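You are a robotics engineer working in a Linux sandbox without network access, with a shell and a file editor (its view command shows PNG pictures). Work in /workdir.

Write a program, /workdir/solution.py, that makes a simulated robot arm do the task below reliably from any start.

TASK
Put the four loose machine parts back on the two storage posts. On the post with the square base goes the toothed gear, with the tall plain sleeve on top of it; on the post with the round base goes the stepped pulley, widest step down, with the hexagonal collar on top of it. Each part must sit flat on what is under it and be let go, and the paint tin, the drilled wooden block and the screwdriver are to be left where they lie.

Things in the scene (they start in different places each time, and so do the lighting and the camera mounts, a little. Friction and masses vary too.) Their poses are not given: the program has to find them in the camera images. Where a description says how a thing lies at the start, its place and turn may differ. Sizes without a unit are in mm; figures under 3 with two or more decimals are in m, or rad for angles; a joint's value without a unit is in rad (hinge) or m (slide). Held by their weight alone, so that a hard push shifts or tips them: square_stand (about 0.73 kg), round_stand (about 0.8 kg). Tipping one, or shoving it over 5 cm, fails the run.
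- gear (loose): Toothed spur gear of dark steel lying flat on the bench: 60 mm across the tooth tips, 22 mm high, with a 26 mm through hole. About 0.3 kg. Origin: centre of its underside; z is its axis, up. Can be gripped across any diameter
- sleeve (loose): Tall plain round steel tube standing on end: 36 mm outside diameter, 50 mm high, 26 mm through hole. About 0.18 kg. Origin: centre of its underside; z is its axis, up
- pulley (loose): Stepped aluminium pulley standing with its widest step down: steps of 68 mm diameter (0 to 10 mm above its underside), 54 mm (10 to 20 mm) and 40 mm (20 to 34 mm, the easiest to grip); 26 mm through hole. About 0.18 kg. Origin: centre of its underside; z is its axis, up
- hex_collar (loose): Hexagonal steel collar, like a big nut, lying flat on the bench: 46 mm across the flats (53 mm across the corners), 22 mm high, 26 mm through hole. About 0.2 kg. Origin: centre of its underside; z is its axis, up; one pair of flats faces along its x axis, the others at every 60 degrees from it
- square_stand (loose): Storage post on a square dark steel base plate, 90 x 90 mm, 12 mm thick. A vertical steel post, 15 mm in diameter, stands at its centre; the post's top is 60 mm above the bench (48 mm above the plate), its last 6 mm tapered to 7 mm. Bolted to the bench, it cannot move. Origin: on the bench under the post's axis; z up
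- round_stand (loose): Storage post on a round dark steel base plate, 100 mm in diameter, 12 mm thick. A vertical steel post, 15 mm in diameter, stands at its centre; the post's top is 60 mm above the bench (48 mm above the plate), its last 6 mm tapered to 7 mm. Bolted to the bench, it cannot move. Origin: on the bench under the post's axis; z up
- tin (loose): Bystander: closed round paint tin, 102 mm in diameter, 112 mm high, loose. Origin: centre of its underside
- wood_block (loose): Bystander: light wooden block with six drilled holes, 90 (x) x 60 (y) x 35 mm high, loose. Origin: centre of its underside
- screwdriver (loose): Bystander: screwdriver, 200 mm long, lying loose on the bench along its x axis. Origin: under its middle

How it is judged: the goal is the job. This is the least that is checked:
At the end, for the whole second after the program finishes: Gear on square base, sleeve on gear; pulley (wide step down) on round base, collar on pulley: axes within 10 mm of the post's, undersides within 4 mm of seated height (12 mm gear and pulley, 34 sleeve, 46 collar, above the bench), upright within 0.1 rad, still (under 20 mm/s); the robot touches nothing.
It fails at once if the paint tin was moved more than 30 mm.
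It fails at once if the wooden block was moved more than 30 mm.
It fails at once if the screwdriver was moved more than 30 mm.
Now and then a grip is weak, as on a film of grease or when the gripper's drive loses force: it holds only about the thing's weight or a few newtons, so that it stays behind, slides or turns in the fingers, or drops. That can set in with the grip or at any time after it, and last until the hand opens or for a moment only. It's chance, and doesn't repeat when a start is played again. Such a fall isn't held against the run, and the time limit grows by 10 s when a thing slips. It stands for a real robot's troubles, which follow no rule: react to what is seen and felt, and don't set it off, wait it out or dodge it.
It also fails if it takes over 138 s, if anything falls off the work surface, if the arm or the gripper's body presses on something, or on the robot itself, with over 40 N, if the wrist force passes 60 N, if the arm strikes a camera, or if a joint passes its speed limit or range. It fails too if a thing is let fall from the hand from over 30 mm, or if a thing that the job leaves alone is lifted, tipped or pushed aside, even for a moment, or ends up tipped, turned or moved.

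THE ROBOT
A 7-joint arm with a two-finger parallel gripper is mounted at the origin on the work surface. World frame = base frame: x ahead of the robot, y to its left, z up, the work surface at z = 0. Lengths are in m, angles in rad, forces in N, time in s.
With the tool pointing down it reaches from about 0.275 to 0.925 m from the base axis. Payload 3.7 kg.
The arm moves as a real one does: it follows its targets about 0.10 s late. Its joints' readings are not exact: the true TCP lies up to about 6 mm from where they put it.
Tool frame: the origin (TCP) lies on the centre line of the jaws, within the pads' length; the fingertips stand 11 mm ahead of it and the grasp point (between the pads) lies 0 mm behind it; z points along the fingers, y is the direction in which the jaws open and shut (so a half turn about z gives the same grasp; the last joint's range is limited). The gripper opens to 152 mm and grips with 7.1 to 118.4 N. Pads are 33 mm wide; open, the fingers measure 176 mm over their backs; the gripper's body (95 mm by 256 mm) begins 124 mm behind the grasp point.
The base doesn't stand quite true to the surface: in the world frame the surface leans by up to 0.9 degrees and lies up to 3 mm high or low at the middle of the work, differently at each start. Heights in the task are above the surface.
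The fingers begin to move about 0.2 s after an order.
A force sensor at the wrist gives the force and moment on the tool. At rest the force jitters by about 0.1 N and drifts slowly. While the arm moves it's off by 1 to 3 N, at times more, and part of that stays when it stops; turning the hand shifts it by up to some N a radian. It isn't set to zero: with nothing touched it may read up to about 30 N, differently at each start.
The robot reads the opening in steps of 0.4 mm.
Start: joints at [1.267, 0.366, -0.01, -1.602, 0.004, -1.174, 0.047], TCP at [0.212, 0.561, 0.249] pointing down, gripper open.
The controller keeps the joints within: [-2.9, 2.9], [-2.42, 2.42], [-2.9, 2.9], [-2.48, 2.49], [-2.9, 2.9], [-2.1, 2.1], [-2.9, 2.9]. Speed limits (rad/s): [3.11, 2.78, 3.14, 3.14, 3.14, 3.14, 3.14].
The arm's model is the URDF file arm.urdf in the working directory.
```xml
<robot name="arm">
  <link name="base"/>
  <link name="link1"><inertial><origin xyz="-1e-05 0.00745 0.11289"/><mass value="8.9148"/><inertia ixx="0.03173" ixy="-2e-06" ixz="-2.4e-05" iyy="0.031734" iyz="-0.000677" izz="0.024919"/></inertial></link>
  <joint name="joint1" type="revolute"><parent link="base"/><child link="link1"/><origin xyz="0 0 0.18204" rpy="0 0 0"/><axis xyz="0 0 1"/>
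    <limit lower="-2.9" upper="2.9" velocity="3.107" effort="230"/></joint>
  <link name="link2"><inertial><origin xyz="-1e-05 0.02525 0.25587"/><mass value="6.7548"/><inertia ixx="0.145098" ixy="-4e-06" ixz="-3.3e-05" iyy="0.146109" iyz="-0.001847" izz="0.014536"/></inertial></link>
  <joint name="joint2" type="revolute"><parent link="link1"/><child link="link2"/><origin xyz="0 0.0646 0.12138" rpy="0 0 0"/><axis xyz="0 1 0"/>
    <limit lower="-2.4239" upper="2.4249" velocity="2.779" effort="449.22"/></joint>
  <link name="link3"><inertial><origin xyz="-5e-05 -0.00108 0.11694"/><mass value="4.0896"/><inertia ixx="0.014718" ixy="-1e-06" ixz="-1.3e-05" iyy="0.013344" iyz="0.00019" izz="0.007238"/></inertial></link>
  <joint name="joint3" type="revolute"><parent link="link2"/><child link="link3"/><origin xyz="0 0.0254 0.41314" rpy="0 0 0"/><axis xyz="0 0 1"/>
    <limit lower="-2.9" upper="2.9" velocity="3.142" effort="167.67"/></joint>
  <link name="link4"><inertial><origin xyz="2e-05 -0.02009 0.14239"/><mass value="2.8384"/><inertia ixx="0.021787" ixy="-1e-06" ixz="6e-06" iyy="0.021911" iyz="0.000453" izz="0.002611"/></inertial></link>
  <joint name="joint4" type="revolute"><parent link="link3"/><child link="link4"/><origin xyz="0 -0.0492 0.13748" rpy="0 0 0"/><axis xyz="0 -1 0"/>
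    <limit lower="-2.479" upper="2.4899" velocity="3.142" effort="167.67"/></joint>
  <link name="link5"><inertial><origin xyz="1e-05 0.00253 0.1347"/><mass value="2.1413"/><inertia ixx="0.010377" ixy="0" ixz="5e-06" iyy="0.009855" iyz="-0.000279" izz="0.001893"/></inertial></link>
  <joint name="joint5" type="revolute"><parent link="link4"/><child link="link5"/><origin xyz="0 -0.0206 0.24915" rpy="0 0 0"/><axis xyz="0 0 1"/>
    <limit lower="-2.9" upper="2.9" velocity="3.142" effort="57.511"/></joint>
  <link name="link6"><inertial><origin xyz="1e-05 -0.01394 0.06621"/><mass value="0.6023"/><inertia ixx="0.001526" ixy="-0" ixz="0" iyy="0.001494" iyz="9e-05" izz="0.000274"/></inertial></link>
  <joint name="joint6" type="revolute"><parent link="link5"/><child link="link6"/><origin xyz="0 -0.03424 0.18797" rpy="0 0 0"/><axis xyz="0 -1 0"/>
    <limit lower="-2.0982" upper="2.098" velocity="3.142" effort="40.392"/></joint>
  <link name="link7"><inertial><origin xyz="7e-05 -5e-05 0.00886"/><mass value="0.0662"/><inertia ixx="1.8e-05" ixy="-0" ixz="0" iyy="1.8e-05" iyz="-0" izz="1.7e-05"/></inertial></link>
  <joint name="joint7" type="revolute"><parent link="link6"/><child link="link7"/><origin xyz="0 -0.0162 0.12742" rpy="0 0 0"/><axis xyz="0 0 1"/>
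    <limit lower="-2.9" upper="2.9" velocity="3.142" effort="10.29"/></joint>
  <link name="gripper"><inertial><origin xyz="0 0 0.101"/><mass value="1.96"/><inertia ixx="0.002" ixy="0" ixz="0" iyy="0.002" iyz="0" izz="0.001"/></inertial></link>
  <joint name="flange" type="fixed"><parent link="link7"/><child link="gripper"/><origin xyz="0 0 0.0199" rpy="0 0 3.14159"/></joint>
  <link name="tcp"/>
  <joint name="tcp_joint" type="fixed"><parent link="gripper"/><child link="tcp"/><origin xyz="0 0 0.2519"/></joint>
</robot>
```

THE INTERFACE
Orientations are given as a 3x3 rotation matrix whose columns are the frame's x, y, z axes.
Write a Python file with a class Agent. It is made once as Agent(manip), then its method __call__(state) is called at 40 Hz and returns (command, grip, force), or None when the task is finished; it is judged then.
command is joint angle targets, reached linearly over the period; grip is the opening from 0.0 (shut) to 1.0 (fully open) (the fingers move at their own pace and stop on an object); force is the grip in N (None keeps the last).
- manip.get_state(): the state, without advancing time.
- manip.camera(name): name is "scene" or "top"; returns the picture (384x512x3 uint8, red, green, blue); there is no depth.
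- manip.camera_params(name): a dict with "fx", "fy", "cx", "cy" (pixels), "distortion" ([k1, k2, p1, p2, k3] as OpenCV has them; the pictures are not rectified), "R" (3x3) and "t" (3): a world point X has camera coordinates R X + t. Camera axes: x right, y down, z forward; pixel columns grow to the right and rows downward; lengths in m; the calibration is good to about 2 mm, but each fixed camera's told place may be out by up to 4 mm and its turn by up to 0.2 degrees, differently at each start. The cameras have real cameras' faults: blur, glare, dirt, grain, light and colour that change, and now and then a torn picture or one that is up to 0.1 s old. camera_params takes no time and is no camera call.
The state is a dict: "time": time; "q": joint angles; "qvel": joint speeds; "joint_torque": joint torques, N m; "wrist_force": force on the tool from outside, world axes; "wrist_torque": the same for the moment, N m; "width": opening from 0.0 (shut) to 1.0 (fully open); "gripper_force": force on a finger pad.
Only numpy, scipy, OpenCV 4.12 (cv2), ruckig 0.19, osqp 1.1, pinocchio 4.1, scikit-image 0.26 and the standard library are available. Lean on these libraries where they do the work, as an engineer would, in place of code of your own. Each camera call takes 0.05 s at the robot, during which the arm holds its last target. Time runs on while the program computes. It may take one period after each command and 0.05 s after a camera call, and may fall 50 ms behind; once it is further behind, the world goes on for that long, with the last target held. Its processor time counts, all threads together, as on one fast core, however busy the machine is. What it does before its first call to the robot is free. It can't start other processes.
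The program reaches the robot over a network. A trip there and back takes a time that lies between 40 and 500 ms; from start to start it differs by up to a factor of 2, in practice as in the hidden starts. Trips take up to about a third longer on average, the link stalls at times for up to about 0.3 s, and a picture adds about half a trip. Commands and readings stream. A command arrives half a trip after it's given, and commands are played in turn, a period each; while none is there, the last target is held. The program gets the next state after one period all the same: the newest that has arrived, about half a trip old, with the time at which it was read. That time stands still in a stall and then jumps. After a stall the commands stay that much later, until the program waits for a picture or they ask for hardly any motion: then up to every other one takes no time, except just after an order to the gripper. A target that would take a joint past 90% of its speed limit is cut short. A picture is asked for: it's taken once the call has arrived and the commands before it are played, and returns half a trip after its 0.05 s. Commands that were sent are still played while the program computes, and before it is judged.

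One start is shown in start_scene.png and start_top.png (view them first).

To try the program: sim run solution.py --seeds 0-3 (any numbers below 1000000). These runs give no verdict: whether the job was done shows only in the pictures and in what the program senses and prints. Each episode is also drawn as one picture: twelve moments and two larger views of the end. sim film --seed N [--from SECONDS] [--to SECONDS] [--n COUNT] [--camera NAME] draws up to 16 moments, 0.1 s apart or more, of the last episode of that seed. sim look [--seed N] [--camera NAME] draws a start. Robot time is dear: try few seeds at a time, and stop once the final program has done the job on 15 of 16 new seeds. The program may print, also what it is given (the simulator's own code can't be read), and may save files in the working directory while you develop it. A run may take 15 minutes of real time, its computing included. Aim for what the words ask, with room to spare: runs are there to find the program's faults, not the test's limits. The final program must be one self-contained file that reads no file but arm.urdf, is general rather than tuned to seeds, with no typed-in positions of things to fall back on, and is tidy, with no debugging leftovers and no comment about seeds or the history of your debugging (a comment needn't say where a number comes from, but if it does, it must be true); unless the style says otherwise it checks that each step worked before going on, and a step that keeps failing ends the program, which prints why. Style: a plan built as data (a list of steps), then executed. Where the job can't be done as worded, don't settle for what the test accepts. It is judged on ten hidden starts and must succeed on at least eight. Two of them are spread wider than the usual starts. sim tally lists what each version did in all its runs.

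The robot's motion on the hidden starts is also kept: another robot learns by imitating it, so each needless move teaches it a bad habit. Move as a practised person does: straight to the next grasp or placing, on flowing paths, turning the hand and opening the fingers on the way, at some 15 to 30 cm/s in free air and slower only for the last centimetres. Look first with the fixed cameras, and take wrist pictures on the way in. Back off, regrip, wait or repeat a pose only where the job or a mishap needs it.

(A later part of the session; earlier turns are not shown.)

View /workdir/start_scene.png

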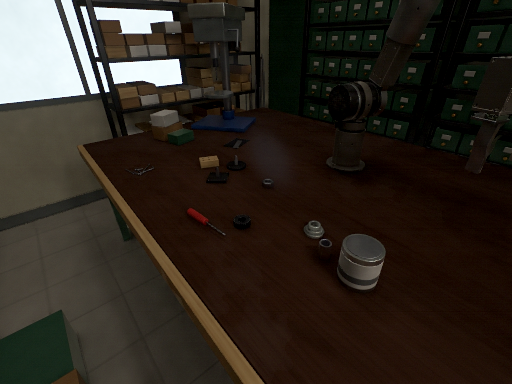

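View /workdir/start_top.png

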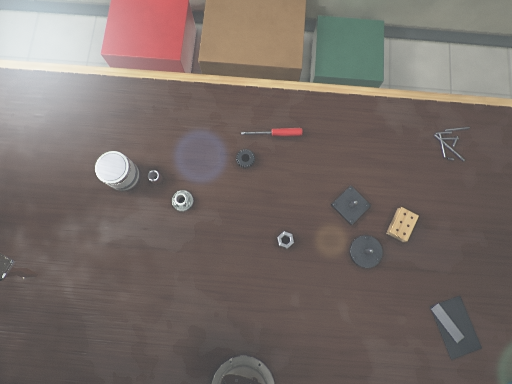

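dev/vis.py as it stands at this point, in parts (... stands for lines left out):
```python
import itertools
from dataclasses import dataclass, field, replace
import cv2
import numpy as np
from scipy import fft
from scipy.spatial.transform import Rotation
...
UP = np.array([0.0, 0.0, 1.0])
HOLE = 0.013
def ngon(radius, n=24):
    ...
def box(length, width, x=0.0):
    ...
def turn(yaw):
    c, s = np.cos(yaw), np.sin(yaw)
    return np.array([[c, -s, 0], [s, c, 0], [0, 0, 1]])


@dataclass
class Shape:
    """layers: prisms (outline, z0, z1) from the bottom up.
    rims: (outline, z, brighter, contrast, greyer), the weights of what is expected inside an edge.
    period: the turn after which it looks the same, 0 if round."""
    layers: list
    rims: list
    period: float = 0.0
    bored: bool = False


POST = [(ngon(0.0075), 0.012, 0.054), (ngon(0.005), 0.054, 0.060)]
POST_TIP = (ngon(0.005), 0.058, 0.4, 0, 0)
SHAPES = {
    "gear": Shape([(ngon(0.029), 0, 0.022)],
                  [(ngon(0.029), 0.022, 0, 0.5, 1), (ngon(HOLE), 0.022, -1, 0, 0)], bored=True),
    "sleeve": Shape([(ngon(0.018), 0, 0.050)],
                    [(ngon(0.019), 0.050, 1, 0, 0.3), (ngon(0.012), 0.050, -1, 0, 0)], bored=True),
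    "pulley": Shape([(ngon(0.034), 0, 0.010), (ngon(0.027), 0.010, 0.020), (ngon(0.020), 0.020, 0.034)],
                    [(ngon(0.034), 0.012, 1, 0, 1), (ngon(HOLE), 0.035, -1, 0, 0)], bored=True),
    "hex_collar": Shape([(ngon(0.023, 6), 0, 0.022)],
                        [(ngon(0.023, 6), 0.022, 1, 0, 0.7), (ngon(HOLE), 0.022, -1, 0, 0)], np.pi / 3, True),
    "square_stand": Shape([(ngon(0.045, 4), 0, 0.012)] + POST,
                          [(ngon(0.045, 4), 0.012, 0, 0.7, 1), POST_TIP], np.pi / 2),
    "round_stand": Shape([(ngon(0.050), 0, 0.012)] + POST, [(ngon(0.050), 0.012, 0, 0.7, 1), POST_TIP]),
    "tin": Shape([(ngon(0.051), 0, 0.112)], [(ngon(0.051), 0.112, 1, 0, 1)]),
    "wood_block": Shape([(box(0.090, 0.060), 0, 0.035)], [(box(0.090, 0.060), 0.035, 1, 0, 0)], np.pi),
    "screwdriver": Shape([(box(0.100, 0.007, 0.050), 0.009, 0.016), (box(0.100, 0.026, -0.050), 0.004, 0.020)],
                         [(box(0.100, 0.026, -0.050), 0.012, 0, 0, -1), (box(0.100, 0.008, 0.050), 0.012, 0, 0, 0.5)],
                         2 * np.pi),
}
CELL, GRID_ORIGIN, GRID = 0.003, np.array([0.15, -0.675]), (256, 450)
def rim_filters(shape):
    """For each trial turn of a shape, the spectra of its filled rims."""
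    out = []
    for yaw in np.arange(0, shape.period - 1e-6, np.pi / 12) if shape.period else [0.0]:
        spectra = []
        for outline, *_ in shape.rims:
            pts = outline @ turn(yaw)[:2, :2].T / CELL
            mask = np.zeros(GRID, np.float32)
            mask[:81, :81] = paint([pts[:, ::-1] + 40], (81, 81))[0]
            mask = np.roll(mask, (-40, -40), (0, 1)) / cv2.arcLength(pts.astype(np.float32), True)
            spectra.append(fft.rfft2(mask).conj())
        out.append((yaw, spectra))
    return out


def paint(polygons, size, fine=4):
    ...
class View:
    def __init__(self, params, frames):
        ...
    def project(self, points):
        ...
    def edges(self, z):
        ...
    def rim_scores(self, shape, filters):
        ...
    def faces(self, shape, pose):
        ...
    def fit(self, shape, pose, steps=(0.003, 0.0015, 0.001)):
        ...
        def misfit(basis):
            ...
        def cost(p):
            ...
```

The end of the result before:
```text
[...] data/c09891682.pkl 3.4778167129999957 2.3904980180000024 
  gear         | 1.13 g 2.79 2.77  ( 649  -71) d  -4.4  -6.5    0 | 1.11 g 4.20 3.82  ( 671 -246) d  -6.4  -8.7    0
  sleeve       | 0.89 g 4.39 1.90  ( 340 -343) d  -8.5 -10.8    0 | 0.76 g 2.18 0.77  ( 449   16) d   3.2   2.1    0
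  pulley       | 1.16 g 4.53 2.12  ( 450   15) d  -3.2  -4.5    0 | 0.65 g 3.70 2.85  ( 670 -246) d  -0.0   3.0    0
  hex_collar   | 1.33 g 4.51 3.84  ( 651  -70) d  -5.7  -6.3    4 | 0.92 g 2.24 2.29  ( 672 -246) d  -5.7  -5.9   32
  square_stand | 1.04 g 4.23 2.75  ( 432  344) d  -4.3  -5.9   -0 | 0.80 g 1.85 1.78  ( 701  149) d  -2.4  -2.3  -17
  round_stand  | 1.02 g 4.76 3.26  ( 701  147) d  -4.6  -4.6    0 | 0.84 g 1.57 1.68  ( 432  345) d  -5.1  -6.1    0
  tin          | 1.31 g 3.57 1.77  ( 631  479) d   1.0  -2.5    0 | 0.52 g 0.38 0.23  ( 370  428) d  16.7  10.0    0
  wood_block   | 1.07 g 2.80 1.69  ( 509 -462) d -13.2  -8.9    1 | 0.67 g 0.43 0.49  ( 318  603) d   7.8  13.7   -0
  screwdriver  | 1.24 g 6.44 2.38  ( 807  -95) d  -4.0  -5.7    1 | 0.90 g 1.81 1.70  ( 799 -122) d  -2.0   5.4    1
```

```bash
cd /workdir; python3 - <<'E'
s=open('dev/vis.py').read()
s=s.replace('''    "screwdriver": Shape([(box(0.100, 0.007, 0.050), 0.009, 0.016), (box(0.100, 0.026, -0.050), 0.004, 0.020)],
                         [(box(0.100, 0.026, -0.050), 0.012, 0, 0, -1), (box(0.100, 0.008, 0.050), 0.012, 0, 0, 0.5)],
''','''    "screwdriver": Shape([(box(0.100, 0.007, 0.100), 0.009, 0.016), (box(0.100, 0.026), 0.004, 0.020)],
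                         [(box(0.100, 0.026), 0.012, 0, 0, -1), (box(0.040, 0.009, 0.075), 0.012, 0.2, 0, 0.3)],
''').replace("np.pi / 12) if","np.pi / 18) if")
s+='''

FILTERS = {name: rim_filters(shape) for name, shape in SHAPES.items()}
ORDER = ("tin", "wood_block", "screwdriver", "hex_collar", "pulley", "sleeve", "gear", "round_stand", "square_stand")
def survey(V):
    free=np.ones(GRID,np.uint8); out={}
    for n in ORDER:
        s=SHAPES[n]
        a,b=[v.rim_scores(s,FILTERS[n]) for v in V]
        S=(a.max(0)+.6*cv2.dilate(b.max(0),np.ones((7,7))))*free
        best=S.max(); c=[]
        while S.max()>.8*best and len(c)<3:
            i,j=np.unravel_index(S.argmax(),S.shape); sc=S[i,j]; cv2.circle(S,(int(j),int(i)),12,0,-1)
            p=np.array([*(GRID_ORIGIN+CELL*np.array([i,j])),FILTERS[n][a[:,i,j].argmax()][0]])
            if n in ORDER[:3]: c.append((sc,(p,0),(p,0))); break
            f=V[0].fit(s,p,(.002,.001)); g=V[1].fit(s,f[0],(.005,.004,.002))
            c.append((f[1]+.5*g[1],f,g))
        out[n]=max(c,key=lambda x:x[0])
        i,j=((out[n][1][0][:2]-GRID_ORIGIN)/CELL).astype(int)
        cv2.circle(free,(int(j),int(i)),int((np.abs(s.rims[0][0]).max()+.012)/CELL),0,-1)
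    return out
'''
open('dev/vis.py','w').write(s)
E
cat > dev/probe_tail.py <<'E'
import pinocchio as pin, pickle
class Agent:
    def __init__(s,m):
        s.m=m; s.model=pin.buildModelFromUrdf('arm.urdf'); s.data=s.model.createData(); s.f=s.model.getFrameId('tcp'); s.g=s.run(); s.log=[]; s.tag=''; s.grip=1; s.force=30
    def fk(s,q):
        pin.framesForwardKinematics(s.model,s.data,q); T=s.data.oMf[s.f]; return T.translation.copy(),T.rotation.copy()
    def ik(s,p,R):
        q=s.q.copy()
        for _ in range(3):
            a,b=s.fk(q); J=pin.computeFrameJacobian(s.model,s.data,q,s.f,pin.LOCAL_WORLD_ALIGNED)
            q+=np.linalg.solve(np.r_[J,[[0,0,1,0,0,0,0]]],np.r_[p-a,pin.log3(R@b.T),0])
        return q
    def __call__(s,st):
        s.st=st
        try: next(s.g)
        except StopIteration:
            pickle.dump(s.log,open('data/probe%s.pkl'%s.id,'wb')); return None
        s.log.append(dict(st,tag=s.tag,cmd=s.p.copy(),p=s.fk(st['q'])[0],grip=s.grip))
        return s.q,s.grip,s.force
    def go(s,p,v=.2):
        p0=s.p.copy(); n=int(np.linalg.norm(p-p0)/v*1.5*40)+12
        for i in range(1,n+1):
            u=i/n; s.p=p0+(p-p0)*u*u*(3-2*u); s.q=s.ik(s.p,s.R); yield
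    def wait(s,n):
        for _ in range(n): yield
    def down(s,z,v,lim=6):
        f0=s.st['wrist_force'].copy()
        while s.p[2]>z and np.linalg.norm(s.st['wrist_force']-f0)<lim:
            s.p[2]-=v/40; s.q=s.ik(s.p,s.R); yield
    def run(s):
        fr={c:[] for c in('top','scene')}
        for i in range(3):
            for c in fr: fr[c].append(s.m.camera(c))
        V=[View(s.m.camera_params(c),fr[c]) for c in fr]; s.id='%08d'%int(abs(s.m.camera_params('top')['t'][0])*1e8%1e8)
        t=s.m.get_state()['time']; o=survey(V); print(s.id,t,s.m.get_state()['time'])
        s.q=s.st['q'].copy(); s.p,s.R=s.fk(s.q)
        s.R=turn(np.arctan2(s.R[1,0],s.R[0,0]))@np.diag([1,-1,-1]); print(s.R)
        for n,st,w,zg,seat in (('gear','square_stand',.06,.019,.012),('pulley','round_stand',.04,.035,.012),('sleeve','square_stand',.036,.04,.034)):
            P=np.r_[o[n][1][0][:2],0]; S=np.r_[o[st][1][0][:2],0]
            s.tag=n+' go'; s.grip=(w+.026)/.152
            yield from s.go(P+[0,0,.15]); 
            if n=='gear':
                yield from s.go(P+[0,0,.023]); yield from s.wait(10); s.tag='bench'
                yield from s.down(0,.015); yield from s.wait(16)
            yield from s.go(P+[0,0,zg],.15); yield from s.wait(15)
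            s.tag=n+' close'
            if n=='pulley': s.grip=0
            for i in range(50):
                s.grip=max(0,s.grip-.03/40/.152); yield
            s.grip=0
            s.tag=n+' carry'; yield from s.go(P+[0,0,zg+.09],.15); yield from s.wait(10)
            yield from s.go(S+[0,0,zg+.09]); yield from s.go(S+[0,0,zg+.07],.1); yield from s.wait(10)
            s.tag=n+' insert'; yield from s.down(zg+seat-.01,.025); yield from s.wait(16)
            print(n,s.p[2]-zg-seat)
            s.tag=n+' open'; s.grip=(w+.02)/.152; yield from s.wait(24); yield from s.go(S+[0,0,.15])
E
cat dev/vis.py dev/probe_tail.py > dev/probe.py; time sim run dev/probe.py --seeds 0-1; ls pics data/probe*
```

```text
seed 0: stopped at 34.40 s: the force at the wrist passed 60 N (34.4 s, 0.54 s of it while the program computed)
  peaks (forces smoothed over 0.04 s; joint_speed as a share of its limit): {'wrist_N': 60.1, 'joint_speed': 0.11}
  printed:
    00996701 0.875 1.4167
    [[ 0.35388896  0.93528744  0.        ]
     [ 0.93528744 -0.35388896  0.        ]
     [ 0.          0.         -1.        ]]
    gear -0.01012500000000005
seed 1: ran (50.79 s, 0.92 s of it while the program computed)
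  peaks (forces smoothed over 0.04 s; joint_speed as a share of its limit): {'wrist_N': 58.06, 'joint_speed': 0.15}
  printed:
    03194458 0.6833 1.6167
    [[ 0.35381681  0.93531474  0.        ]
     [ 0.93531474 -0.35381681  0.        ]
     [ 0.          0.         -1.        ]]
    gear -0.005750000000000047
    pulley -0.002000000000000047
    sleeve -0.005875000000000026
seed 0 drawn, picture: /workdir/pics/film_26_0.png
seed 1 drawn, picture: /workdir/pics/film_26_1.png
2 run
data/probe03194458.pkl

pics:
film_26_0.png
film_26_1.png
look_1.png

real	2m19.434s
user	0m0.063s
sys	0m0.016s
```

View /workdir/pics/film_26_0.png

View /workdir/pics/film_26_1.png

```bash
cd /workdir; cat > dev/show.py <<'E'
import pickle,sys,numpy as np
np.set_printoptions(precision=2,suppress=True,linewidth=200,floatmode='fixed')
L=pickle.load(open(sys.argv[1],'rb'))
for tag in sys.argv[2:]:
    tag,a,b,c=(tag.split(':')+['','',''])[:4]
    S=[l for l in L if l['tag']==tag]; f0=S[0]['wrist_force']; m0=S[0]['wrist_torque']; print(tag,len(S),f0,m0)
    for l in S[slice(*[int(x) if x else None for x in (a,b,c)])]:
        print('%.3f z %.1f %.1f g %.1f w %.1f gf %.1f'%(l['time'],l['cmd'][2]*1e3,l['p'][2]*1e3,l['grip']*152,l['width']*152,l['gripper_force']),l['wrist_force']-f0,(l['wrist_torque']-m0)*10)
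E
python3 dev/show.py data/probe03194458.pkl bench::75:2 'gear close' 'pulley close::30' 'gear insert:::3' 'pulley insert:-30' 'gear open::16'
```

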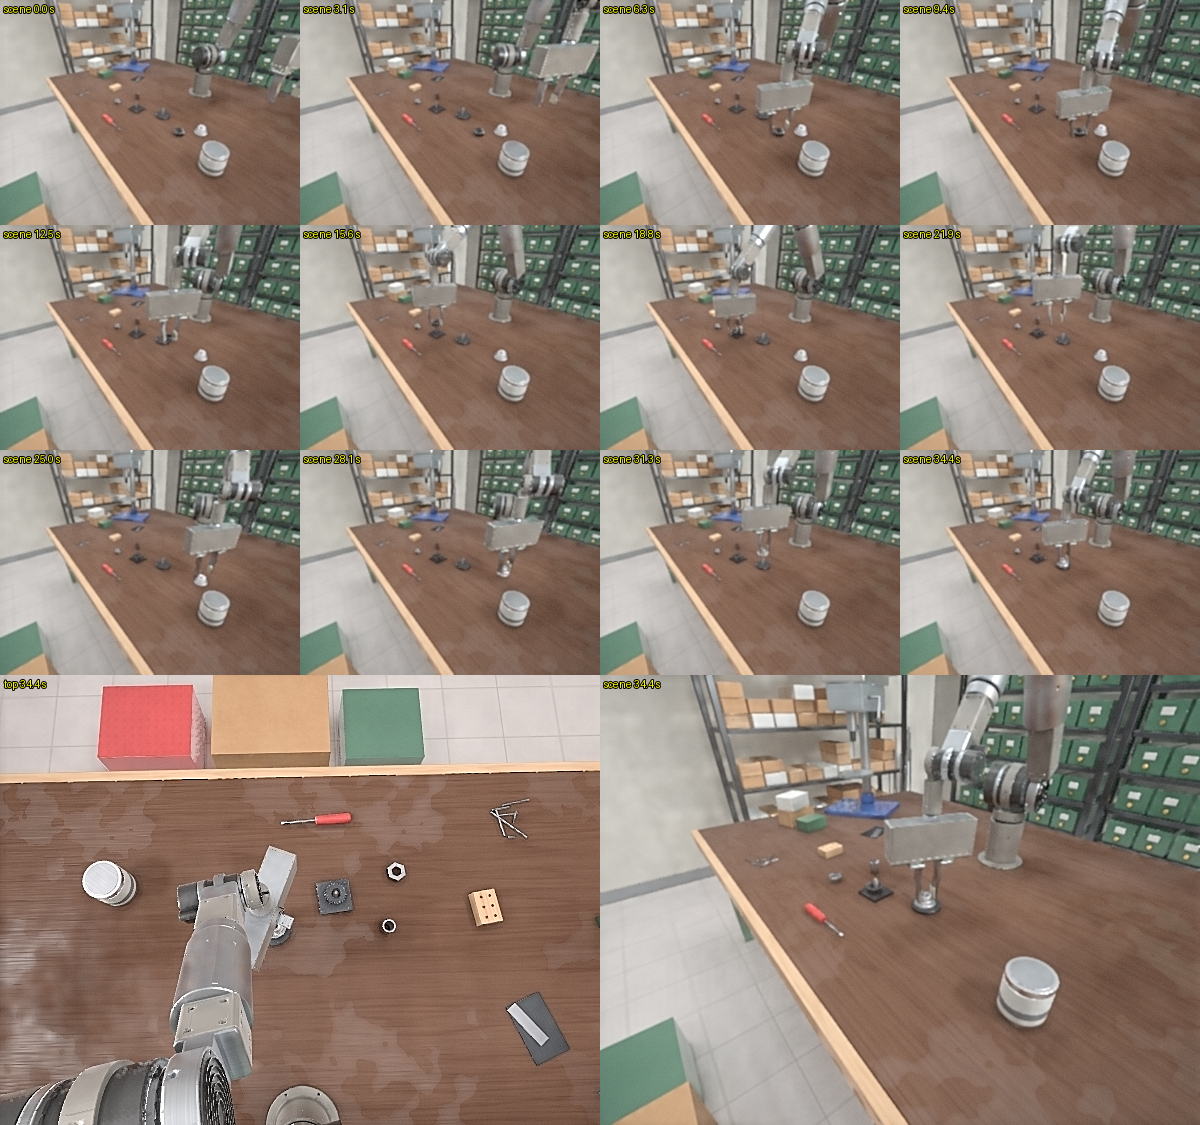

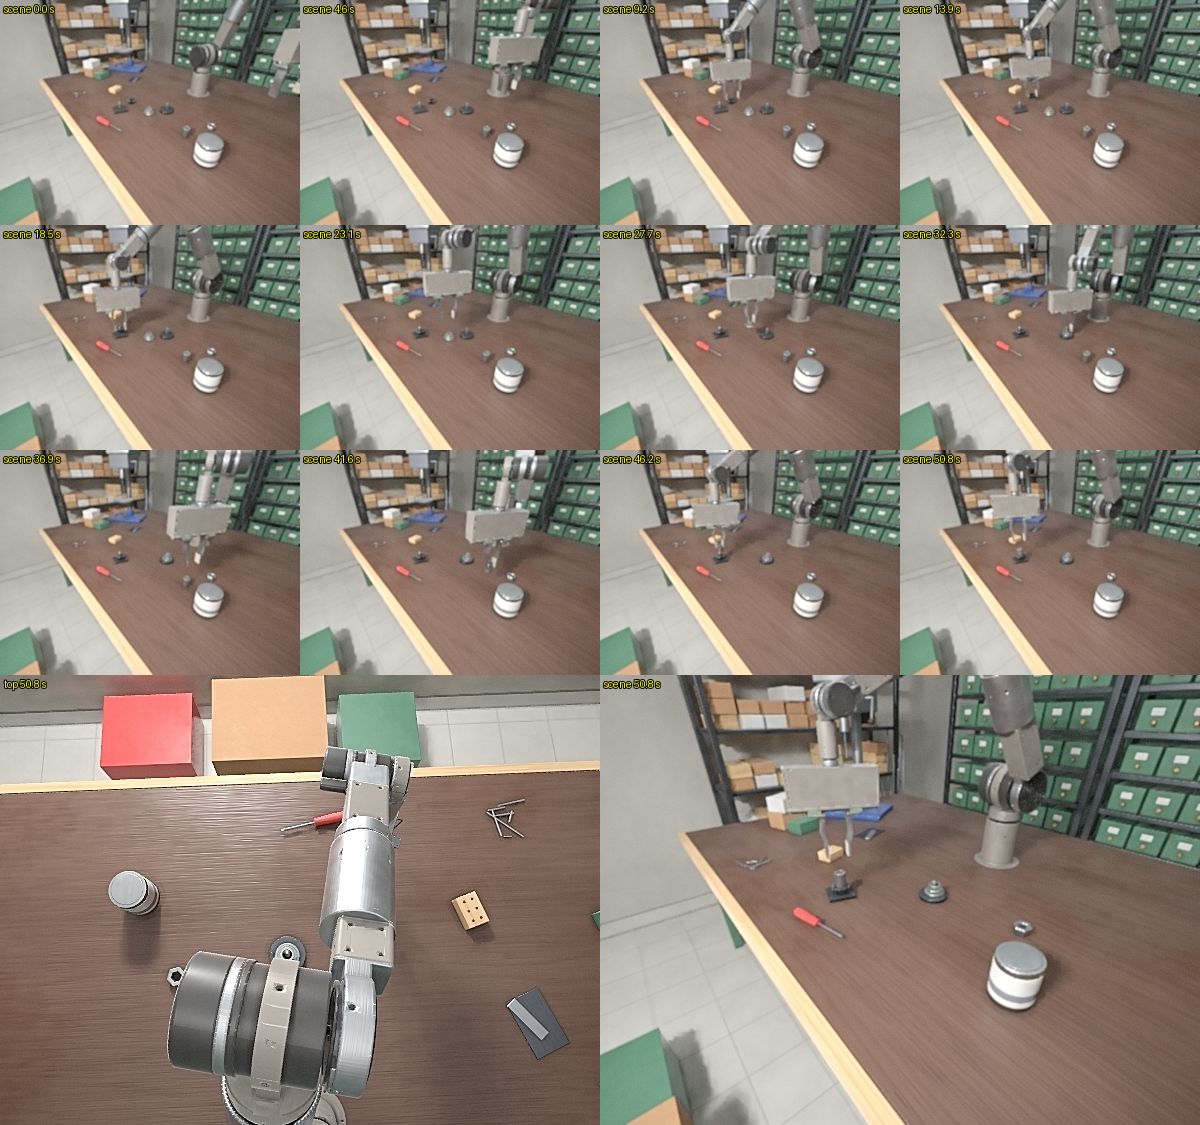

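```text
bench 92 [ 0.81 -4.44 -2.06] [-0.04  0.01 -0.05]
9.667 z 22.6 22.5 g 86.0 w 85.8 gf 0.0 [0.00 0.00 0.00] [0.00 0.00 0.00]
9.708 z 21.9 22.5 g 86.0 w 85.8 gf 0.0 [ 0.07 -0.09  0.18] [-0.11 -0.10 -0.07]
9.758 z 21.1 22.5 g 86.0 w 85.8 gf 0.0 [-0.05 -0.18  0.19] [-0.05 -0.04 -0.07]
9.817 z 20.4 22.6 g 86.0 w 85.8 gf 0.0 [-0.51  0.09  0.23] [ 0.16  0.88 -0.04]
9.858 z 19.6 22.5 g 86.0 w 85.8 gf 0.0 [ 0.04 -0.18  0.13] [-0.08  0.02 -0.04]
9.908 z 18.9 22.5 g 86.0 w 85.8 gf 0.0 [-0.16 -0.28  0.66] [-0.26 -0.01  0.04]
9.958 z 18.1 21.9 g 86.0 w 85.8 gf 0.0 [ 0.01 -0.36  0.42] [-0.24 -0.36 -0.12]
10.017 z 17.4 20.7 g 86.0 w 85.8 gf 0.0 [-0.14  0.12 -0.24] [ 0.02  0.18 -0.05]
10.067 z 16.6 19.6 g 86.0 w 85.8 gf 0.0 [ 0.12 -0.05 -0.19] [-0.01  0.29 -0.09]
10.117 z 15.9 18.5 g 86.0 w 85.8 gf 0.0 [ 0.00 -0.34  0.08] [-0.05  0.08 -0.09]
10.167 z 15.1 17.6 g 86.0 w 85.8 gf 0.0 [-0.01 -0.09  0.51] [-0.02 -0.03 -0.12]
10.217 z 14.4 16.7 g 86.0 w 85.8 gf 0.0 [ 0.36 -0.43  0.10] [ 0.01  0.03 -0.13]
10.267 z 13.6 15.9 g 86.0 w 85.8 gf 0.0 [ 0.31 -0.37  0.15] [-0.02  0.03 -0.19]
10.317 z 12.9 15.1 g 86.0 w 85.8 gf 0.0 [ 0.28 -0.46  0.02] [-0.03  0.08 -0.09]
10.367 z 12.1 14.4 g 86.0 w 85.8 gf 0.0 [ 0.03 -0.32  0.07] [-0.16  0.00 -0.14]
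10.417 z 11.4 13.6 g 86.0 w 85.8 gf 0.0 [ 0.01 -0.10 -0.05] [-0.05  0.01 -0.08]
10.458 z 10.6 13.0 g 86.0 w 85.8 gf 0.0 [ 0.08 -0.08  0.18] [-0.01  0.05 -0.07]
10.517 z 9.9 12.2 g 86.0 w 85.8 gf 0.0 [ 0.21 -0.41  0.11] [-0.04 -0.10 -0.10]
10.567 z 9.1 11.4 g 86.0 w 85.8 gf 0.0 [-0.01 -0.06 -0.26] [-0.09  0.02 -0.01]
10.608 z 8.4 10.8 g 86.0 w 85.8 gf 0.0 [ 0.30 -0.10 -0.18] [-0.04 -0.01 -0.08]
10.667 z 7.6 9.9 g 86.0 w 85.8 gf 0.0 [-0.11 -0.12  0.12] [-0.04 -0.01 -0.10]
10.708 z 6.9 9.2 g 86.0 w 85.8 gf 0.0 [ 0.01 -0.32  0.22] [-0.05  0.08 -0.13]
10.767 z 6.5 8.5 g 86.0 w 85.8 gf 10.2 [ 0.19  1.45 18.61] [ 7.72  9.75 -1.12]
10.817 z 6.5 8.3 g 86.0 w 85.8 gf 21.1 [ 0.24  3.41 42.31] [16.37 20.01 -1.80]
10.867 z 6.5 8.3 g 86.0 w 85.8 gf 21.4 [ 0.10  3.20 42.69] [15.85 20.51 -1.69]
10.908 z 6.5 8.3 g 86.0 w 85.8 gf 21.4 [ 0.36  3.19 42.81] [15.92 20.46 -1.79]
10.967 z 6.5 8.3 g 86.0 w 85.8 gf 21.4 [ 0.25  3.16 42.74] [15.60 20.44 -1.59]
11.017 z 6.5 8.3 g 86.0 w 85.8 gf 21.4 [ 0.24  3.19 42.84] [15.67 20.47 -1.73]
11.058 z 6.5 8.3 g 86.0 w 85.8 gf 21.4 [ 0.26  3.13 42.72] [15.72 20.53 -1.73]
11.117 z 6.5 8.3 g 86.0 w 85.8 gf 21.4 [ 0.26  3.11 42.87] [15.72 20.46 -1.61]
11.158 z 6.6 8.3 g 86.0 w 85.8 gf 21.4 [ 0.32  3.24 42.61] [15.67 20.36 -1.70]
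11.208 z 7.5 8.4 g 86.0 w 85.8 gf 21.4 [ 0.24  3.12 42.92] [15.69 20.45 -1.74]
11.258 z 9.1 8.3 g 86.0 w 85.8 gf 21.4 [ 0.34  3.21 42.89] [15.72 20.45 -1.66]
11.308 z 11.1 8.3 g 86.0 w 85.8 gf 21.4 [ 0.26  3.17 42.78] [15.72 20.50 -1.59]
11.358 z 13.3 8.3 g 86.0 w 85.8 gf 21.4 [ 0.30  3.17 42.99] [15.61 20.42 -1.66]
11.408 z 15.4 8.3 g 86.0 w 85.8 gf 21.4 [ 0.34  3.09 42.61] [15.73 20.43 -1.71]
11.467 z 17.2 8.4 g 86.0 w 85.8 gf 19.2 [ 3.72  1.62 38.32] [10.68  9.36 -1.60]
11.508 z 18.5 8.5 g 86.0 w 85.8 gf 7.6 [ 4.96 -0.84 15.01] [ 0.49 -5.39 -0.50]
gear close 50 [ 0.33 -4.60 -2.21] [-0.03  0.07 -0.06]
11.958 z 19.0 16.3 g 85.2 w 85.8 gf 0.0 [0.00 0.00 0.00] [0.00 0.00 0.00]
11.983 z 19.0 16.6 g 84.5 w 85.8 gf 0.0 [ 0.44 -0.45 -0.07] [-0.06 -0.38 -0.09]
12.017 z 19.0 17.1 g 83.7 w 85.8 gf 0.0 [ 0.98 -0.30 -0.04] [-0.11 -0.61  0.01]
12.033 z 19.0 17.3 g 83.0 w 85.8 gf 0.0 [ 0.91 -0.29  0.21] [-0.15 -0.65 -0.08]
12.067 z 19.0 17.6 g 82.2 w 85.8 gf 0.0 [ 0.79 -0.27  0.09] [-0.32 -0.77 -0.07]
12.092 z 19.0 17.8 g 81.5 w 85.8 gf 0.0 [ 0.94 -0.14  0.11] [-0.25 -0.91 -0.07]
12.117 z 19.0 18.1 g 80.7 w 85.8 gf 0.0 [ 0.68 -0.02  0.15] [-0.29 -0.79 -0.07]
12.142 z 19.0 18.2 g 80.0 w 85.8 gf 0.0 [ 0.75  0.76 -0.00] [ 0.57 -1.06  0.02]
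12.158 z 19.0 18.3 g 79.2 w 85.8 gf 0.0 [0.80 0.18 0.05] [-0.12 -0.83 -0.07]
12.183 z 19.0 18.4 g 78.5 w 85.8 gf 0.0 [ 0.37 -0.33  0.14] [-0.52 -0.47 -0.00]
12.217 z 19.0 18.5 g 77.7 w 85.8 gf 0.0 [0.72 0.07 0.17] [-0.19 -0.67 -0.04]
12.233 z 19.0 18.6 g 77.0 w 85.8 gf 0.0 [ 0.24 -0.02  0.27] [-0.44 -0.41 -0.04]
12.267 z 19.0 18.6 g 76.2 w 85.1 gf 0.0 [ 0.47  0.11 -0.11] [-0.19 -0.69 -0.03]
12.292 z 19.0 18.7 g 75.5 w 84.3 gf 0.0 [ 0.51 -0.05  0.26] [-0.27 -0.54  0.05]
12.308 z 19.0 18.7 g 74.7 w 84.0 gf 0.0 [0.44 0.03 0.15] [-0.22 -0.57 -0.07]
12.342 z 19.0 18.7 g 74.0 w 82.8 gf 0.0 [ 0.49 -0.20 -0.07] [-0.28 -0.49  0.01]
12.358 z 19.0 18.7 g 73.2 w 82.5 gf 0.0 [0.48 0.08 0.18] [-0.13 -0.57  0.01]
12.392 z 19.0 18.8 g 72.5 w 81.3 gf 0.0 [ 0.60 -0.15 -0.01] [-0.24 -0.54 -0.05]
12.417 z 19.0 18.8 g 71.7 w 81.0 gf 0.0 [ 0.39 -0.27  0.26] [-0.19 -0.53  0.05]
12.442 z 19.0 18.8 g 71.0 w 80.2 gf 0.0 [ 0.51 -0.14  0.25] [-0.11 -0.58 -0.10]
12.467 z 19.0 18.8 g 70.2 w 79.5 gf 0.0 [ 0.42 -0.02  0.28] [-0.22 -0.55  0.01]
12.483 z 19.0 18.9 g 69.5 w 78.7 gf 0.0 [ 0.25 -0.07  0.36] [-0.10 -0.54 -0.03]
12.508 z 19.0 18.9 g 68.7 w 78.0 gf 0.0 [ 0.37 -0.01  0.34] [-0.18 -0.59  0.02]
12.542 z 19.0 18.9 g 68.0 w 77.2 gf 0.0 [ 0.28 -0.02  0.10] [-0.24 -0.56 -0.11]
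12.567 z 19.0 18.9 g 67.2 w 76.5 gf 0.0 [ 0.43 -0.06  0.19] [-0.12 -0.57 -0.02]
12.592 z 19.0 18.9 g 66.5 w 75.7 gf 0.0 [0.44 0.28 0.22] [-0.18 -0.53  0.09]
12.617 z 19.0 18.9 g 65.8 w 75.0 gf 0.0 [ 0.47 -0.03  0.26] [-0.08 -0.57 -0.04]
12.642 z 19.0 18.9 g 65.0 w 74.2 gf 0.0 [ 0.24 -0.04  0.15] [-0.13 -0.56 -0.03]
12.667 z 19.0 18.9 g 64.2 w 73.5 gf 0.0 [0.32 0.04 0.22] [-0.17 -0.55 -0.00]
12.692 z 19.0 18.9 g 63.5 w 72.7 gf 0.0 [0.28 0.16 0.46] [-0.06 -0.54 -0.01]
12.708 z 19.0 19.0 g 62.8 w 72.0 gf 0.0 [ 0.46 -0.05  0.51] [-0.19 -0.60 -0.06]
12.742 z 19.0 19.0 g 62.0 w 71.2 gf 0.0 [ 0.30 -0.10  0.35] [-0.22 -0.51  0.03]
12.767 z 19.0 18.9 g 61.3 w 70.5 gf 0.0 [ 0.25 -0.06  0.32] [-0.14 -0.63  0.06]
12.783 z 19.0 19.0 g 60.5 w 69.7 gf 0.0 [0.28 0.12 0.37] [-0.23 -0.60  0.05]
12.817 z 19.0 19.0 g 59.8 w 69.0 gf 0.0 [0.44 0.06 0.28] [-0.15 -0.62  0.02]
12.833 z 19.0 18.9 g 59.0 w 68.2 gf 0.0 [ 0.26 -0.01  0.23] [-0.15 -0.61 -0.03]
12.858 z 19.0 19.0 g 58.3 w 67.5 gf 0.1 [ 0.78 -0.06  0.50] [-0.34 -1.50 -0.11]
12.883 z 19.0 19.0 g 57.5 w 66.7 gf 0.1 [0.68 0.02 0.26] [-0.21 -1.07 -0.07]
12.908 z 19.0 19.0 g 56.8 w 66.0 gf 0.1 [ 0.79 -0.03  0.12] [-0.31 -1.44  0.07]
12.933 z 19.0 18.9 g 56.0 w 65.2 gf 0.1 [0.64 0.14 0.16] [-0.14 -1.25 -0.03]
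12.967 z 19.0 19.0 g 55.3 w 64.5 gf 0.4 [ 0.81 -0.03 -0.19] [-0.52 -2.15  0.05]
12.983 z 19.0 19.0 g 54.5 w 63.7 gf 0.1 [ 0.76 -0.03  0.14] [-0.23 -1.17 -0.04]
13.017 z 19.0 19.0 g 53.8 w 63.0 gf 0.4 [ 0.87 -0.21 -0.07] [-0.57 -2.27  0.03]
13.033 z 19.0 19.0 g 53.0 w 62.2 gf 0.1 [0.79 0.07 0.38] [-0.30 -1.32 -0.06]
13.067 z 19.0 19.0 g 52.3 w 61.5 gf 0.4 [ 0.88 -0.17  0.08] [-0.63 -2.46  0.03]
13.083 z 19.0 19.0 g 51.5 w 60.7 gf 0.1 [0.72 0.01 0.43] [-0.31 -1.37  0.01]
13.108 z 19.0 19.0 g 50.8 w 60.0 gf 9.3 [0.55 0.09 0.56] [-0.23 -1.27 -0.14]
13.133 z 19.0 19.0 g 50.0 w 59.6 gf 30.1 [ 0.39 -0.17  0.73] [-0.41 -0.98  0.02]
13.167 z 19.0 19.0 g 49.3 w 59.6 gf 30.0 [0.38 0.16 0.57] [-0.29 -0.94  0.04]
13.192 z 19.0 19.0 g 48.5 w 59.6 gf 30.0 [ 0.42 -0.06  0.31] [-0.38 -0.85  0.09]
pulley close 50 [ 1.02 -4.66 -1.92] [-0.04  0.01 -0.06]
25.142 z 35.0 34.8 g 0.0 w 66.0 gf 0.0 [0.00 0.00 0.00] [0.00 0.00 0.00]
25.158 z 35.0 34.8 g 0.0 w 66.0 gf 0.0 [-0.01 -0.03 -0.18] [-0.04  0.01  0.07]
25.183 z 35.0 34.7 g 0.0 w 66.0 gf 0.0 [-0.09  0.09 -0.12] [-0.03  0.03  0.03]
25.208 z 35.0 34.7 g 0.0 w 66.0 gf 0.0 [-0.10 -0.00  0.07] [0.05 0.02 0.09]
25.242 z 35.0 34.7 g 0.0 w 66.0 gf 0.0 [-0.00 -0.03 -0.05] [-0.03  0.02  0.06]
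25.267 z 35.0 34.7 g 0.0 w 66.0 gf 0.0 [ 0.01 -0.11  0.11] [-0.01  0.08 -0.02]
25.292 z 35.0 34.8 g 0.0 w 66.0 gf 0.0 [0.05 0.06 0.01] [-0.01  0.04  0.01]
25.317 z 35.0 34.8 g 0.0 w 66.0 gf 0.0 [ 0.06  0.08 -0.03] [-0.00 -0.00  0.04]
25.342 z 35.0 34.8 g 0.0 w 66.0 gf 0.0 [-0.06  0.06 -0.07] [-0.04  0.00  0.10]
25.367 z 35.0 34.7 g 0.0 w 66.0 gf 0.0 [-0.17 -0.05 -0.08] [-0.05  0.05  0.02]
25.383 z 35.0 34.7 g 0.0 w 66.0 gf 0.0 [-0.05 -0.00 -0.04] [-0.00  0.01 -0.04]
25.408 z 35.0 34.8 g 0.0 w 64.5 gf 0.0 [-0.07 -0.02 -0.37] [-0.09  0.06 -0.02]
25.442 z 35.0 34.7 g 0.0 w 60.0 gf 0.0 [-0.12 -0.02 -0.14] [-0.04 -0.05 -0.06]
25.458 z 35.0 34.8 g 0.0 w 57.0 gf 0.0 [-0.13 -0.06 -0.24] [-0.04 -0.00 -0.06]
25.483 z 35.0 34.7 g 0.0 w 52.1 gf 0.0 [-0.08 -0.11 -0.33] [-0.07  0.03  0.03]
25.517 z 35.0 34.8 g 0.0 w 45.4 gf 0.1 [ 1.60 -0.97  0.31] [-1.38 -2.34 -0.08]
25.533 z 35.0 34.7 g 0.0 w 41.6 gf 0.1 [ 0.48 -0.39 -0.20] [-0.44 -0.67 -0.03]
25.558 z 35.0 34.7 g 0.0 w 38.2 gf 30.2 [-1.03  0.67  1.27] [0.81 1.80 0.10]
25.592 z 35.0 34.7 g 0.0 w 38.2 gf 30.0 [ 0.43 -0.09 -0.24] [-0.42 -1.89  0.14]
25.608 z 35.0 34.7 g 0.0 w 38.2 gf 30.0 [-0.31  0.09 -0.06] [-0.74 -0.45 -0.02]
25.642 z 35.0 34.7 g 0.0 w 38.2 gf 30.0 [-0.08  0.07  0.03] [ 0.25 -0.24  0.01]
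25.658 z 35.0 34.8 g 0.0 w 38.2 gf 30.0 [-0.27 -0.03 -0.02] [-0.34 -0.12 -0.06]
25.692 z 35.0 34.7 g 0.0 w 38.2 gf 30.0 [-0.08  0.14 -0.03] [-0.15 -0.06 -0.05]
25.708 z 35.0 34.7 g 0.0 w 38.2 gf 30.0 [-0.02  0.19  0.03] [-0.15 -0.13 -0.03]
25.742 z 35.0 34.8 g 0.0 w 38.2 gf 30.0 [-0.23  0.02  0.03] [-0.18 -0.14  0.06]
25.767 z 35.0 34.8 g 0.0 w 38.2 gf 30.0 [-0.17  0.18  0.16] [-0.04 -0.27 -0.01]
25.783 z 35.0 34.7 g 0.0 w 38.2 gf 30.0 [-0.17  0.12  0.19] [-0.05 -0.13  0.10]
25.817 z 35.0 34.7 g 0.0 w 38.2 gf 30.0 [-0.21  0.06  0.01] [-0.13 -0.18 -0.02]
25.842 z 35.0 34.7 g 0.0 w 38.2 gf 30.0 [-0.10  0.10 -0.05] [-0.12 -0.21 -0.03]
25.867 z 35.0 34.8 g 0.0 w 38.2 gf 30.0 [-0.29  0.26 -0.09] [-0.03 -0.16 -0.00]
gear insert 118 [ 0.79 -4.64 -4.18] [-0.03  0.00 -0.06]
16.733 z 88.4 88.9 g 0.0 w 59.6 gf 30.0 [0.00 0.00 0.00] [0.00 0.00 0.00]
16.817 z 86.5 88.8 g 0.0 w 59.6 gf 30.0 [-0.37  0.06 -0.04] [0.07 0.15 0.06]
16.892 z 84.6 88.5 g 0.0 w 59.6 gf 30.0 [ 0.13  0.08 -0.12] [0.02 0.12 0.02]
16.967 z 82.8 87.6 g 0.0 w 59.6 gf 30.0 [-0.12 -0.30  0.41] [ 0.00  0.10 -0.08]
17.033 z 80.9 85.9 g 0.0 w 59.6 gf 30.0 [ 0.21 -0.15  0.06] [ 0.05  0.02 -0.02]
17.108 z 79.0 83.6 g 0.0 w 59.6 gf 30.0 [-0.12  0.05 -0.27] [0.03 0.19 0.04]
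17.183 z 77.1 81.3 g 0.0 w 59.6 gf 30.0 [-0.08  0.35 -0.46] [0.09 0.09 0.07]
17.258 z 75.2 79.3 g 0.0 w 59.6 gf 30.0 [-0.28 -0.34 -0.55] [0.18 0.15 0.02]
17.342 z 73.4 77.2 g 0.0 w 59.6 gf 30.0 [-0.07 -0.33 -1.10] [ 0.03  0.14 -0.01]
17.417 z 71.5 75.3 g 0.0 w 59.6 gf 30.0 [-0.14 -0.07 -0.53] [ 0.02  0.08 -0.06]
17.492 z 69.6 73.4 g 0.0 w 59.6 gf 30.0 [ 0.25 -0.11 -0.44] [ 0.15  0.12 -0.03]
17.567 z 67.7 71.5 g 0.0 w 59.6 gf 30.0 [-0.15 -0.13 -0.04] [-0.46 -0.55  0.03]
17.642 z 65.9 69.8 g 0.0 w 59.6 gf 30.0 [ 0.93 -0.46 -0.45] [-1.32 -3.33  0.12]
17.708 z 64.0 68.2 g 0.0 w 59.6 gf 30.0 [ 1.72 -0.23 -0.35] [-1.69 -4.44  0.11]
17.792 z 62.1 66.1 g 0.0 w 59.6 gf 30.0 [ 1.51 -0.40 -0.09] [-1.43 -3.89  0.10]
17.867 z 60.2 64.1 g 0.0 w 59.6 gf 30.0 [ 1.82 -0.38  0.18] [-1.38 -3.95  0.07]
17.933 z 58.4 62.4 g 0.0 w 59.6 gf 30.0 [ 1.42  0.02 -0.07] [-1.41 -3.98  0.20]
18.017 z 56.5 60.3 g 0.0 w 59.6 gf 30.0 [ 1.26 -0.40 -0.05] [-1.34 -3.87  0.07]
18.083 z 54.6 58.7 g 0.0 w 59.6 gf 30.0 [ 1.63 -0.47 -0.10] [-1.31 -4.02  0.12]
18.158 z 52.7 56.7 g 0.0 w 59.6 gf 30.0 [ 1.46 -0.64  0.05] [-1.24 -3.93  0.09]
18.233 z 50.9 54.9 g 0.0 w 59.6 gf 30.0 [ 1.24 -0.56  0.19] [-1.23 -3.83  0.14]
18.308 z 49.0 53.0 g 0.0 w 59.6 gf 30.0 [ 1.51 -0.53 -0.23] [-1.27 -3.72  0.09]
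18.383 z 47.1 51.1 g 0.0 w 59.6 gf 30.0 [ 1.25 -0.97  0.28] [-2.32 -3.62  0.13]
18.467 z 45.2 49.0 g 0.0 w 59.6 gf 30.0 [ 1.23 -0.76  0.25] [-1.41 -3.76  0.08]
18.533 z 43.4 47.3 g 0.0 w 59.6 gf 30.0 [ 1.12 -0.40  0.37] [-1.25 -3.80  0.15]
18.617 z 41.5 45.3 g 0.0 w 59.6 gf 30.0 [ 1.48 -0.18 -0.08] [-1.16 -3.47  0.06]
18.692 z 39.6 43.3 g 0.0 w 59.6 gf 30.0 [ 1.52 -0.59 -0.01] [-1.05 -3.30  0.15]
18.767 z 37.7 41.5 g 0.0 w 59.6 gf 30.0 [ 1.13 -0.04 -0.00] [-1.05 -2.99  0.14]
18.833 z 35.9 39.8 g 0.0 w 59.6 gf 30.0 [ 0.73 -0.16  0.08] [-0.92 -2.68  0.10]
18.917 z 34.0 37.7 g 0.0 w 59.6 gf 30.0 [ 0.79 -0.54 -0.03] [-0.78 -2.28  0.08]
18.983 z 32.1 36.0 g 0.0 w 59.6 gf 30.0 [ 0.52 -0.19 -0.19] [-0.74 -2.07  0.05]
19.058 z 30.2 34.2 g 0.0 w 59.6 gf 30.0 [ 0.38 -0.33 -0.41] [-0.54 -1.50 -0.01]
19.142 z 28.4 32.1 g 0.0 w 59.6 gf 30.0 [ 0.36 -0.55 -0.30] [-0.30 -0.96  0.00]
19.217 z 26.5 30.2 g 0.0 w 59.6 gf 30.0 [ 0.29 -0.27 -0.12] [-0.13 -0.49 -0.09]
19.292 z 25.2 28.6 g 0.0 w 59.6 gf 30.1 [-2.01  1.97 23.49] [ 3.60  7.73 -0.19]
19.367 z 25.2 28.4 g 0.0 w 59.6 gf 30.1 [-4.50  4.05 44.43] [ 8.10 14.09 -0.57]
19.442 z 25.2 28.5 g 0.0 w 59.6 gf 30.1 [-5.98  4.81 45.54] [ 9.13 18.62 -0.82]
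19.508 z 25.2 28.5 g 0.0 w 59.6 gf 30.1 [-5.92  4.66 45.76] [ 9.31 18.58 -0.72]
19.592 z 25.2 28.4 g 0.0 w 59.6 gf 30.1 [-6.01  4.52 45.67] [ 9.23 18.55 -0.71]
19.658 z 25.2 28.4 g 0.0 w 59.6 gf 30.1 [-6.11  4.54 45.78] [ 9.23 18.56 -0.76]
pulley insert 112 [ 0.81 -4.85 -3.93] [-0.03  0.01 -0.06]
31.942 z 53.1 56.9 g 0.0 w 38.2 gf 30.0 [-0.17  0.46 -0.32] [ 0.09  0.12 -0.04]
31.958 z 52.5 56.5 g 0.0 w 38.2 gf 30.0 [-0.11  0.47 -0.14] [ 0.01  0.11 -0.03]
31.983 z 51.9 55.9 g 0.0 w 38.2 gf 30.0 [-0.01  0.37 -0.23] [0.06 0.08 0.00]
32.017 z 51.2 55.0 g 0.0 w 38.2 gf 30.0 [-0.24  0.85 -0.20] [0.84 0.18 0.01]
32.042 z 50.6 54.4 g 0.0 w 38.2 gf 30.0 [ 0.12 -0.06  0.02] [-0.04  0.03 -0.07]
32.058 z 50.0 54.0 g 0.0 w 38.2 gf 30.0 [ 0.00  0.00 -0.19] [-0.09  0.08  0.03]
32.092 z 49.4 53.1 g 0.0 w 38.2 gf 30.0 [-0.18  0.18 -0.33] [-0.15  0.07  0.00]
32.117 z 48.7 52.5 g 0.0 w 38.2 gf 30.0 [ 0.02  0.11 -0.51] [-0.02  0.09 -0.01]
32.142 z 48.1 51.9 g 0.0 w 38.2 gf 30.0 [ 0.07  0.06 -0.43] [-0.14  0.16  0.02]
32.158 z 47.5 51.5 g 0.0 w 38.2 gf 30.0 [-0.17 -0.04 -0.35] [-0.03  0.08  0.11]
32.183 z 46.9 50.8 g 0.0 w 38.2 gf 30.0 [-0.17  0.18 -0.17] [-0.02  0.13 -0.05]
32.217 z 46.2 50.0 g 0.0 w 38.2 gf 30.0 [-0.46 -0.07 -0.08] [-0.05  0.09 -0.07]
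32.242 z 45.6 49.4 g 0.0 w 38.2 gf 30.0 [-0.27 -0.21  0.01] [-0.06  0.05 -0.10]
32.267 z 45.0 48.8 g 0.0 w 38.2 gf 30.0 [-0.34  0.10  0.17] [ 0.05  0.15 -0.02]
32.283 z 45.0 48.5 g 0.0 w 38.2 gf 30.1 [-5.20  2.27 36.30] [ 2.96 15.92 -0.63]
32.317 z 45.0 48.1 g 0.0 w 38.2 gf 30.2 [-3.72  3.92 53.32] [ 6.96 11.79  1.06]
32.333 z 45.0 47.9 g 0.0 w 38.6 gf 30.2 [-6.07  4.32 54.25] [ 8.09 18.46  1.09]
32.367 z 45.0 47.6 g 0.0 w 38.6 gf 30.2 [-6.42  3.73 55.07] [ 6.48 21.58  0.56]
32.392 z 45.0 47.3 g 0.0 w 38.6 gf 30.2 [-7.12  3.52 57.94] [ 5.49 23.35  0.37]
32.408 z 45.0 47.2 g 0.0 w 38.6 gf 30.2 [-7.34  3.18 53.22] [ 3.69 22.16  0.39]
32.433 z 45.0 47.0 g 0.0 w 38.6 gf 30.2 [-7.43  3.48 55.95] [ 4.92 23.04  0.43]
32.467 z 45.0 46.8 g 0.0 w 38.6 gf 30.2 [-8.08  3.31 58.73] [ 4.40 25.80  0.49]
32.492 z 45.0 46.8 g 0.0 w 38.6 gf 30.2 [-8.16  3.39 59.71] [ 4.40 25.18  0.58]
32.517 z 45.0 46.8 g 0.0 w 38.6 gf 30.2 [-8.16  3.30 59.45] [ 4.63 24.82  0.57]
32.533 z 45.0 46.8 g 0.0 w 38.6 gf 30.2 [-8.10  3.24 59.62] [ 4.62 25.01  0.46]
32.558 z 45.0 46.8 g 0.0 w 38.6 gf 30.2 [-8.01  3.23 59.40] [ 4.63 24.98  0.59]
32.592 z 45.0 46.8 g 0.0 w 38.6 gf 30.2 [-8.19  3.24 59.36] [ 4.48 24.99  0.68]
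32.617 z 45.0 46.8 g 0.0 w 38.6 gf 30.2 [-8.16  3.33 59.44] [ 4.61 24.98  0.56]
32.642 z 45.0 46.8 g 0.0 w 38.6 gf 30.2 [-7.97  3.42 59.57] [ 4.60 25.04  0.47]
32.658 z 45.0 46.8 g 0.0 w 38.6 gf 30.2 [-8.05  3.14 59.77] [ 4.55 25.03  0.54]
gear open 73 [-5.21 -0.11 41.65] [ 0.91  1.86 -0.13]
19.692 z 25.2 28.4 g 80.0 w 59.6 gf 30.1 [0.00 0.00 0.00] [0.00 0.00 0.00]
19.717 z 25.2 28.5 g 80.0 w 59.6 gf 30.1 [-0.14  0.22 -0.06] [-0.07  0.02  0.11]
19.742 z 25.2 28.4 g 80.0 w 59.6 gf 30.1 [-0.12  0.01 -0.05] [-0.07  0.02 -0.05]
19.767 z 25.2 28.4 g 80.0 w 59.6 gf 30.1 [-0.12  0.08 -0.33] [-0.17 -0.03  0.09]
19.792 z 25.2 28.5 g 80.0 w 59.6 gf 30.1 [-0.03  0.17 -0.33] [-0.06  0.02  0.03]
19.817 z 25.2 28.4 g 80.0 w 59.6 gf 30.1 [-0.08  0.17 -0.13] [-0.10 -0.00 -0.05]
19.842 z 25.2 28.4 g 80.0 w 59.6 gf 30.1 [-0.07  0.03 -0.07] [-0.14 -0.03  0.02]
19.867 z 25.2 28.4 g 80.0 w 59.6 gf 30.1 [ 0.02  0.20 -0.13] [-0.12 -0.02  0.08]
19.892 z 25.2 28.4 g 80.0 w 59.6 gf 30.1 [-0.04  0.27 -0.30] [-0.07 -0.02 -0.03]
19.908 z 25.2 28.5 g 80.0 w 59.6 gf 30.1 [-0.01 -0.03 -0.23] [-0.12 -0.04  0.09]
19.933 z 25.2 28.5 g 80.0 w 59.6 gf 30.1 [-0.08  0.11 -0.01] [-0.09 -0.02  0.05]
19.958 z 25.2 27.9 g 80.0 w 61.5 gf 0.0 [  4.15  -3.44 -44.80] [ -8.30 -16.01   0.72]
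19.983 z 25.2 27.5 g 80.0 w 64.5 gf 0.0 [  6.12  -4.75 -42.51] [ -9.84 -19.27   0.81]
20.017 z 25.2 26.8 g 80.0 w 70.5 gf 0.0 [  6.31  -4.25 -45.24] [ -9.25 -19.03   0.76]
20.042 z 25.2 26.3 g 80.0 w 74.2 gf 0.0 [  5.79  -4.78 -43.10] [ -9.86 -18.74   0.75]
20.067 z 25.2 25.9 g 80.0 w 76.5 gf 0.0 [  5.33  -4.60 -44.07] [ -9.34 -18.41   0.80]
```

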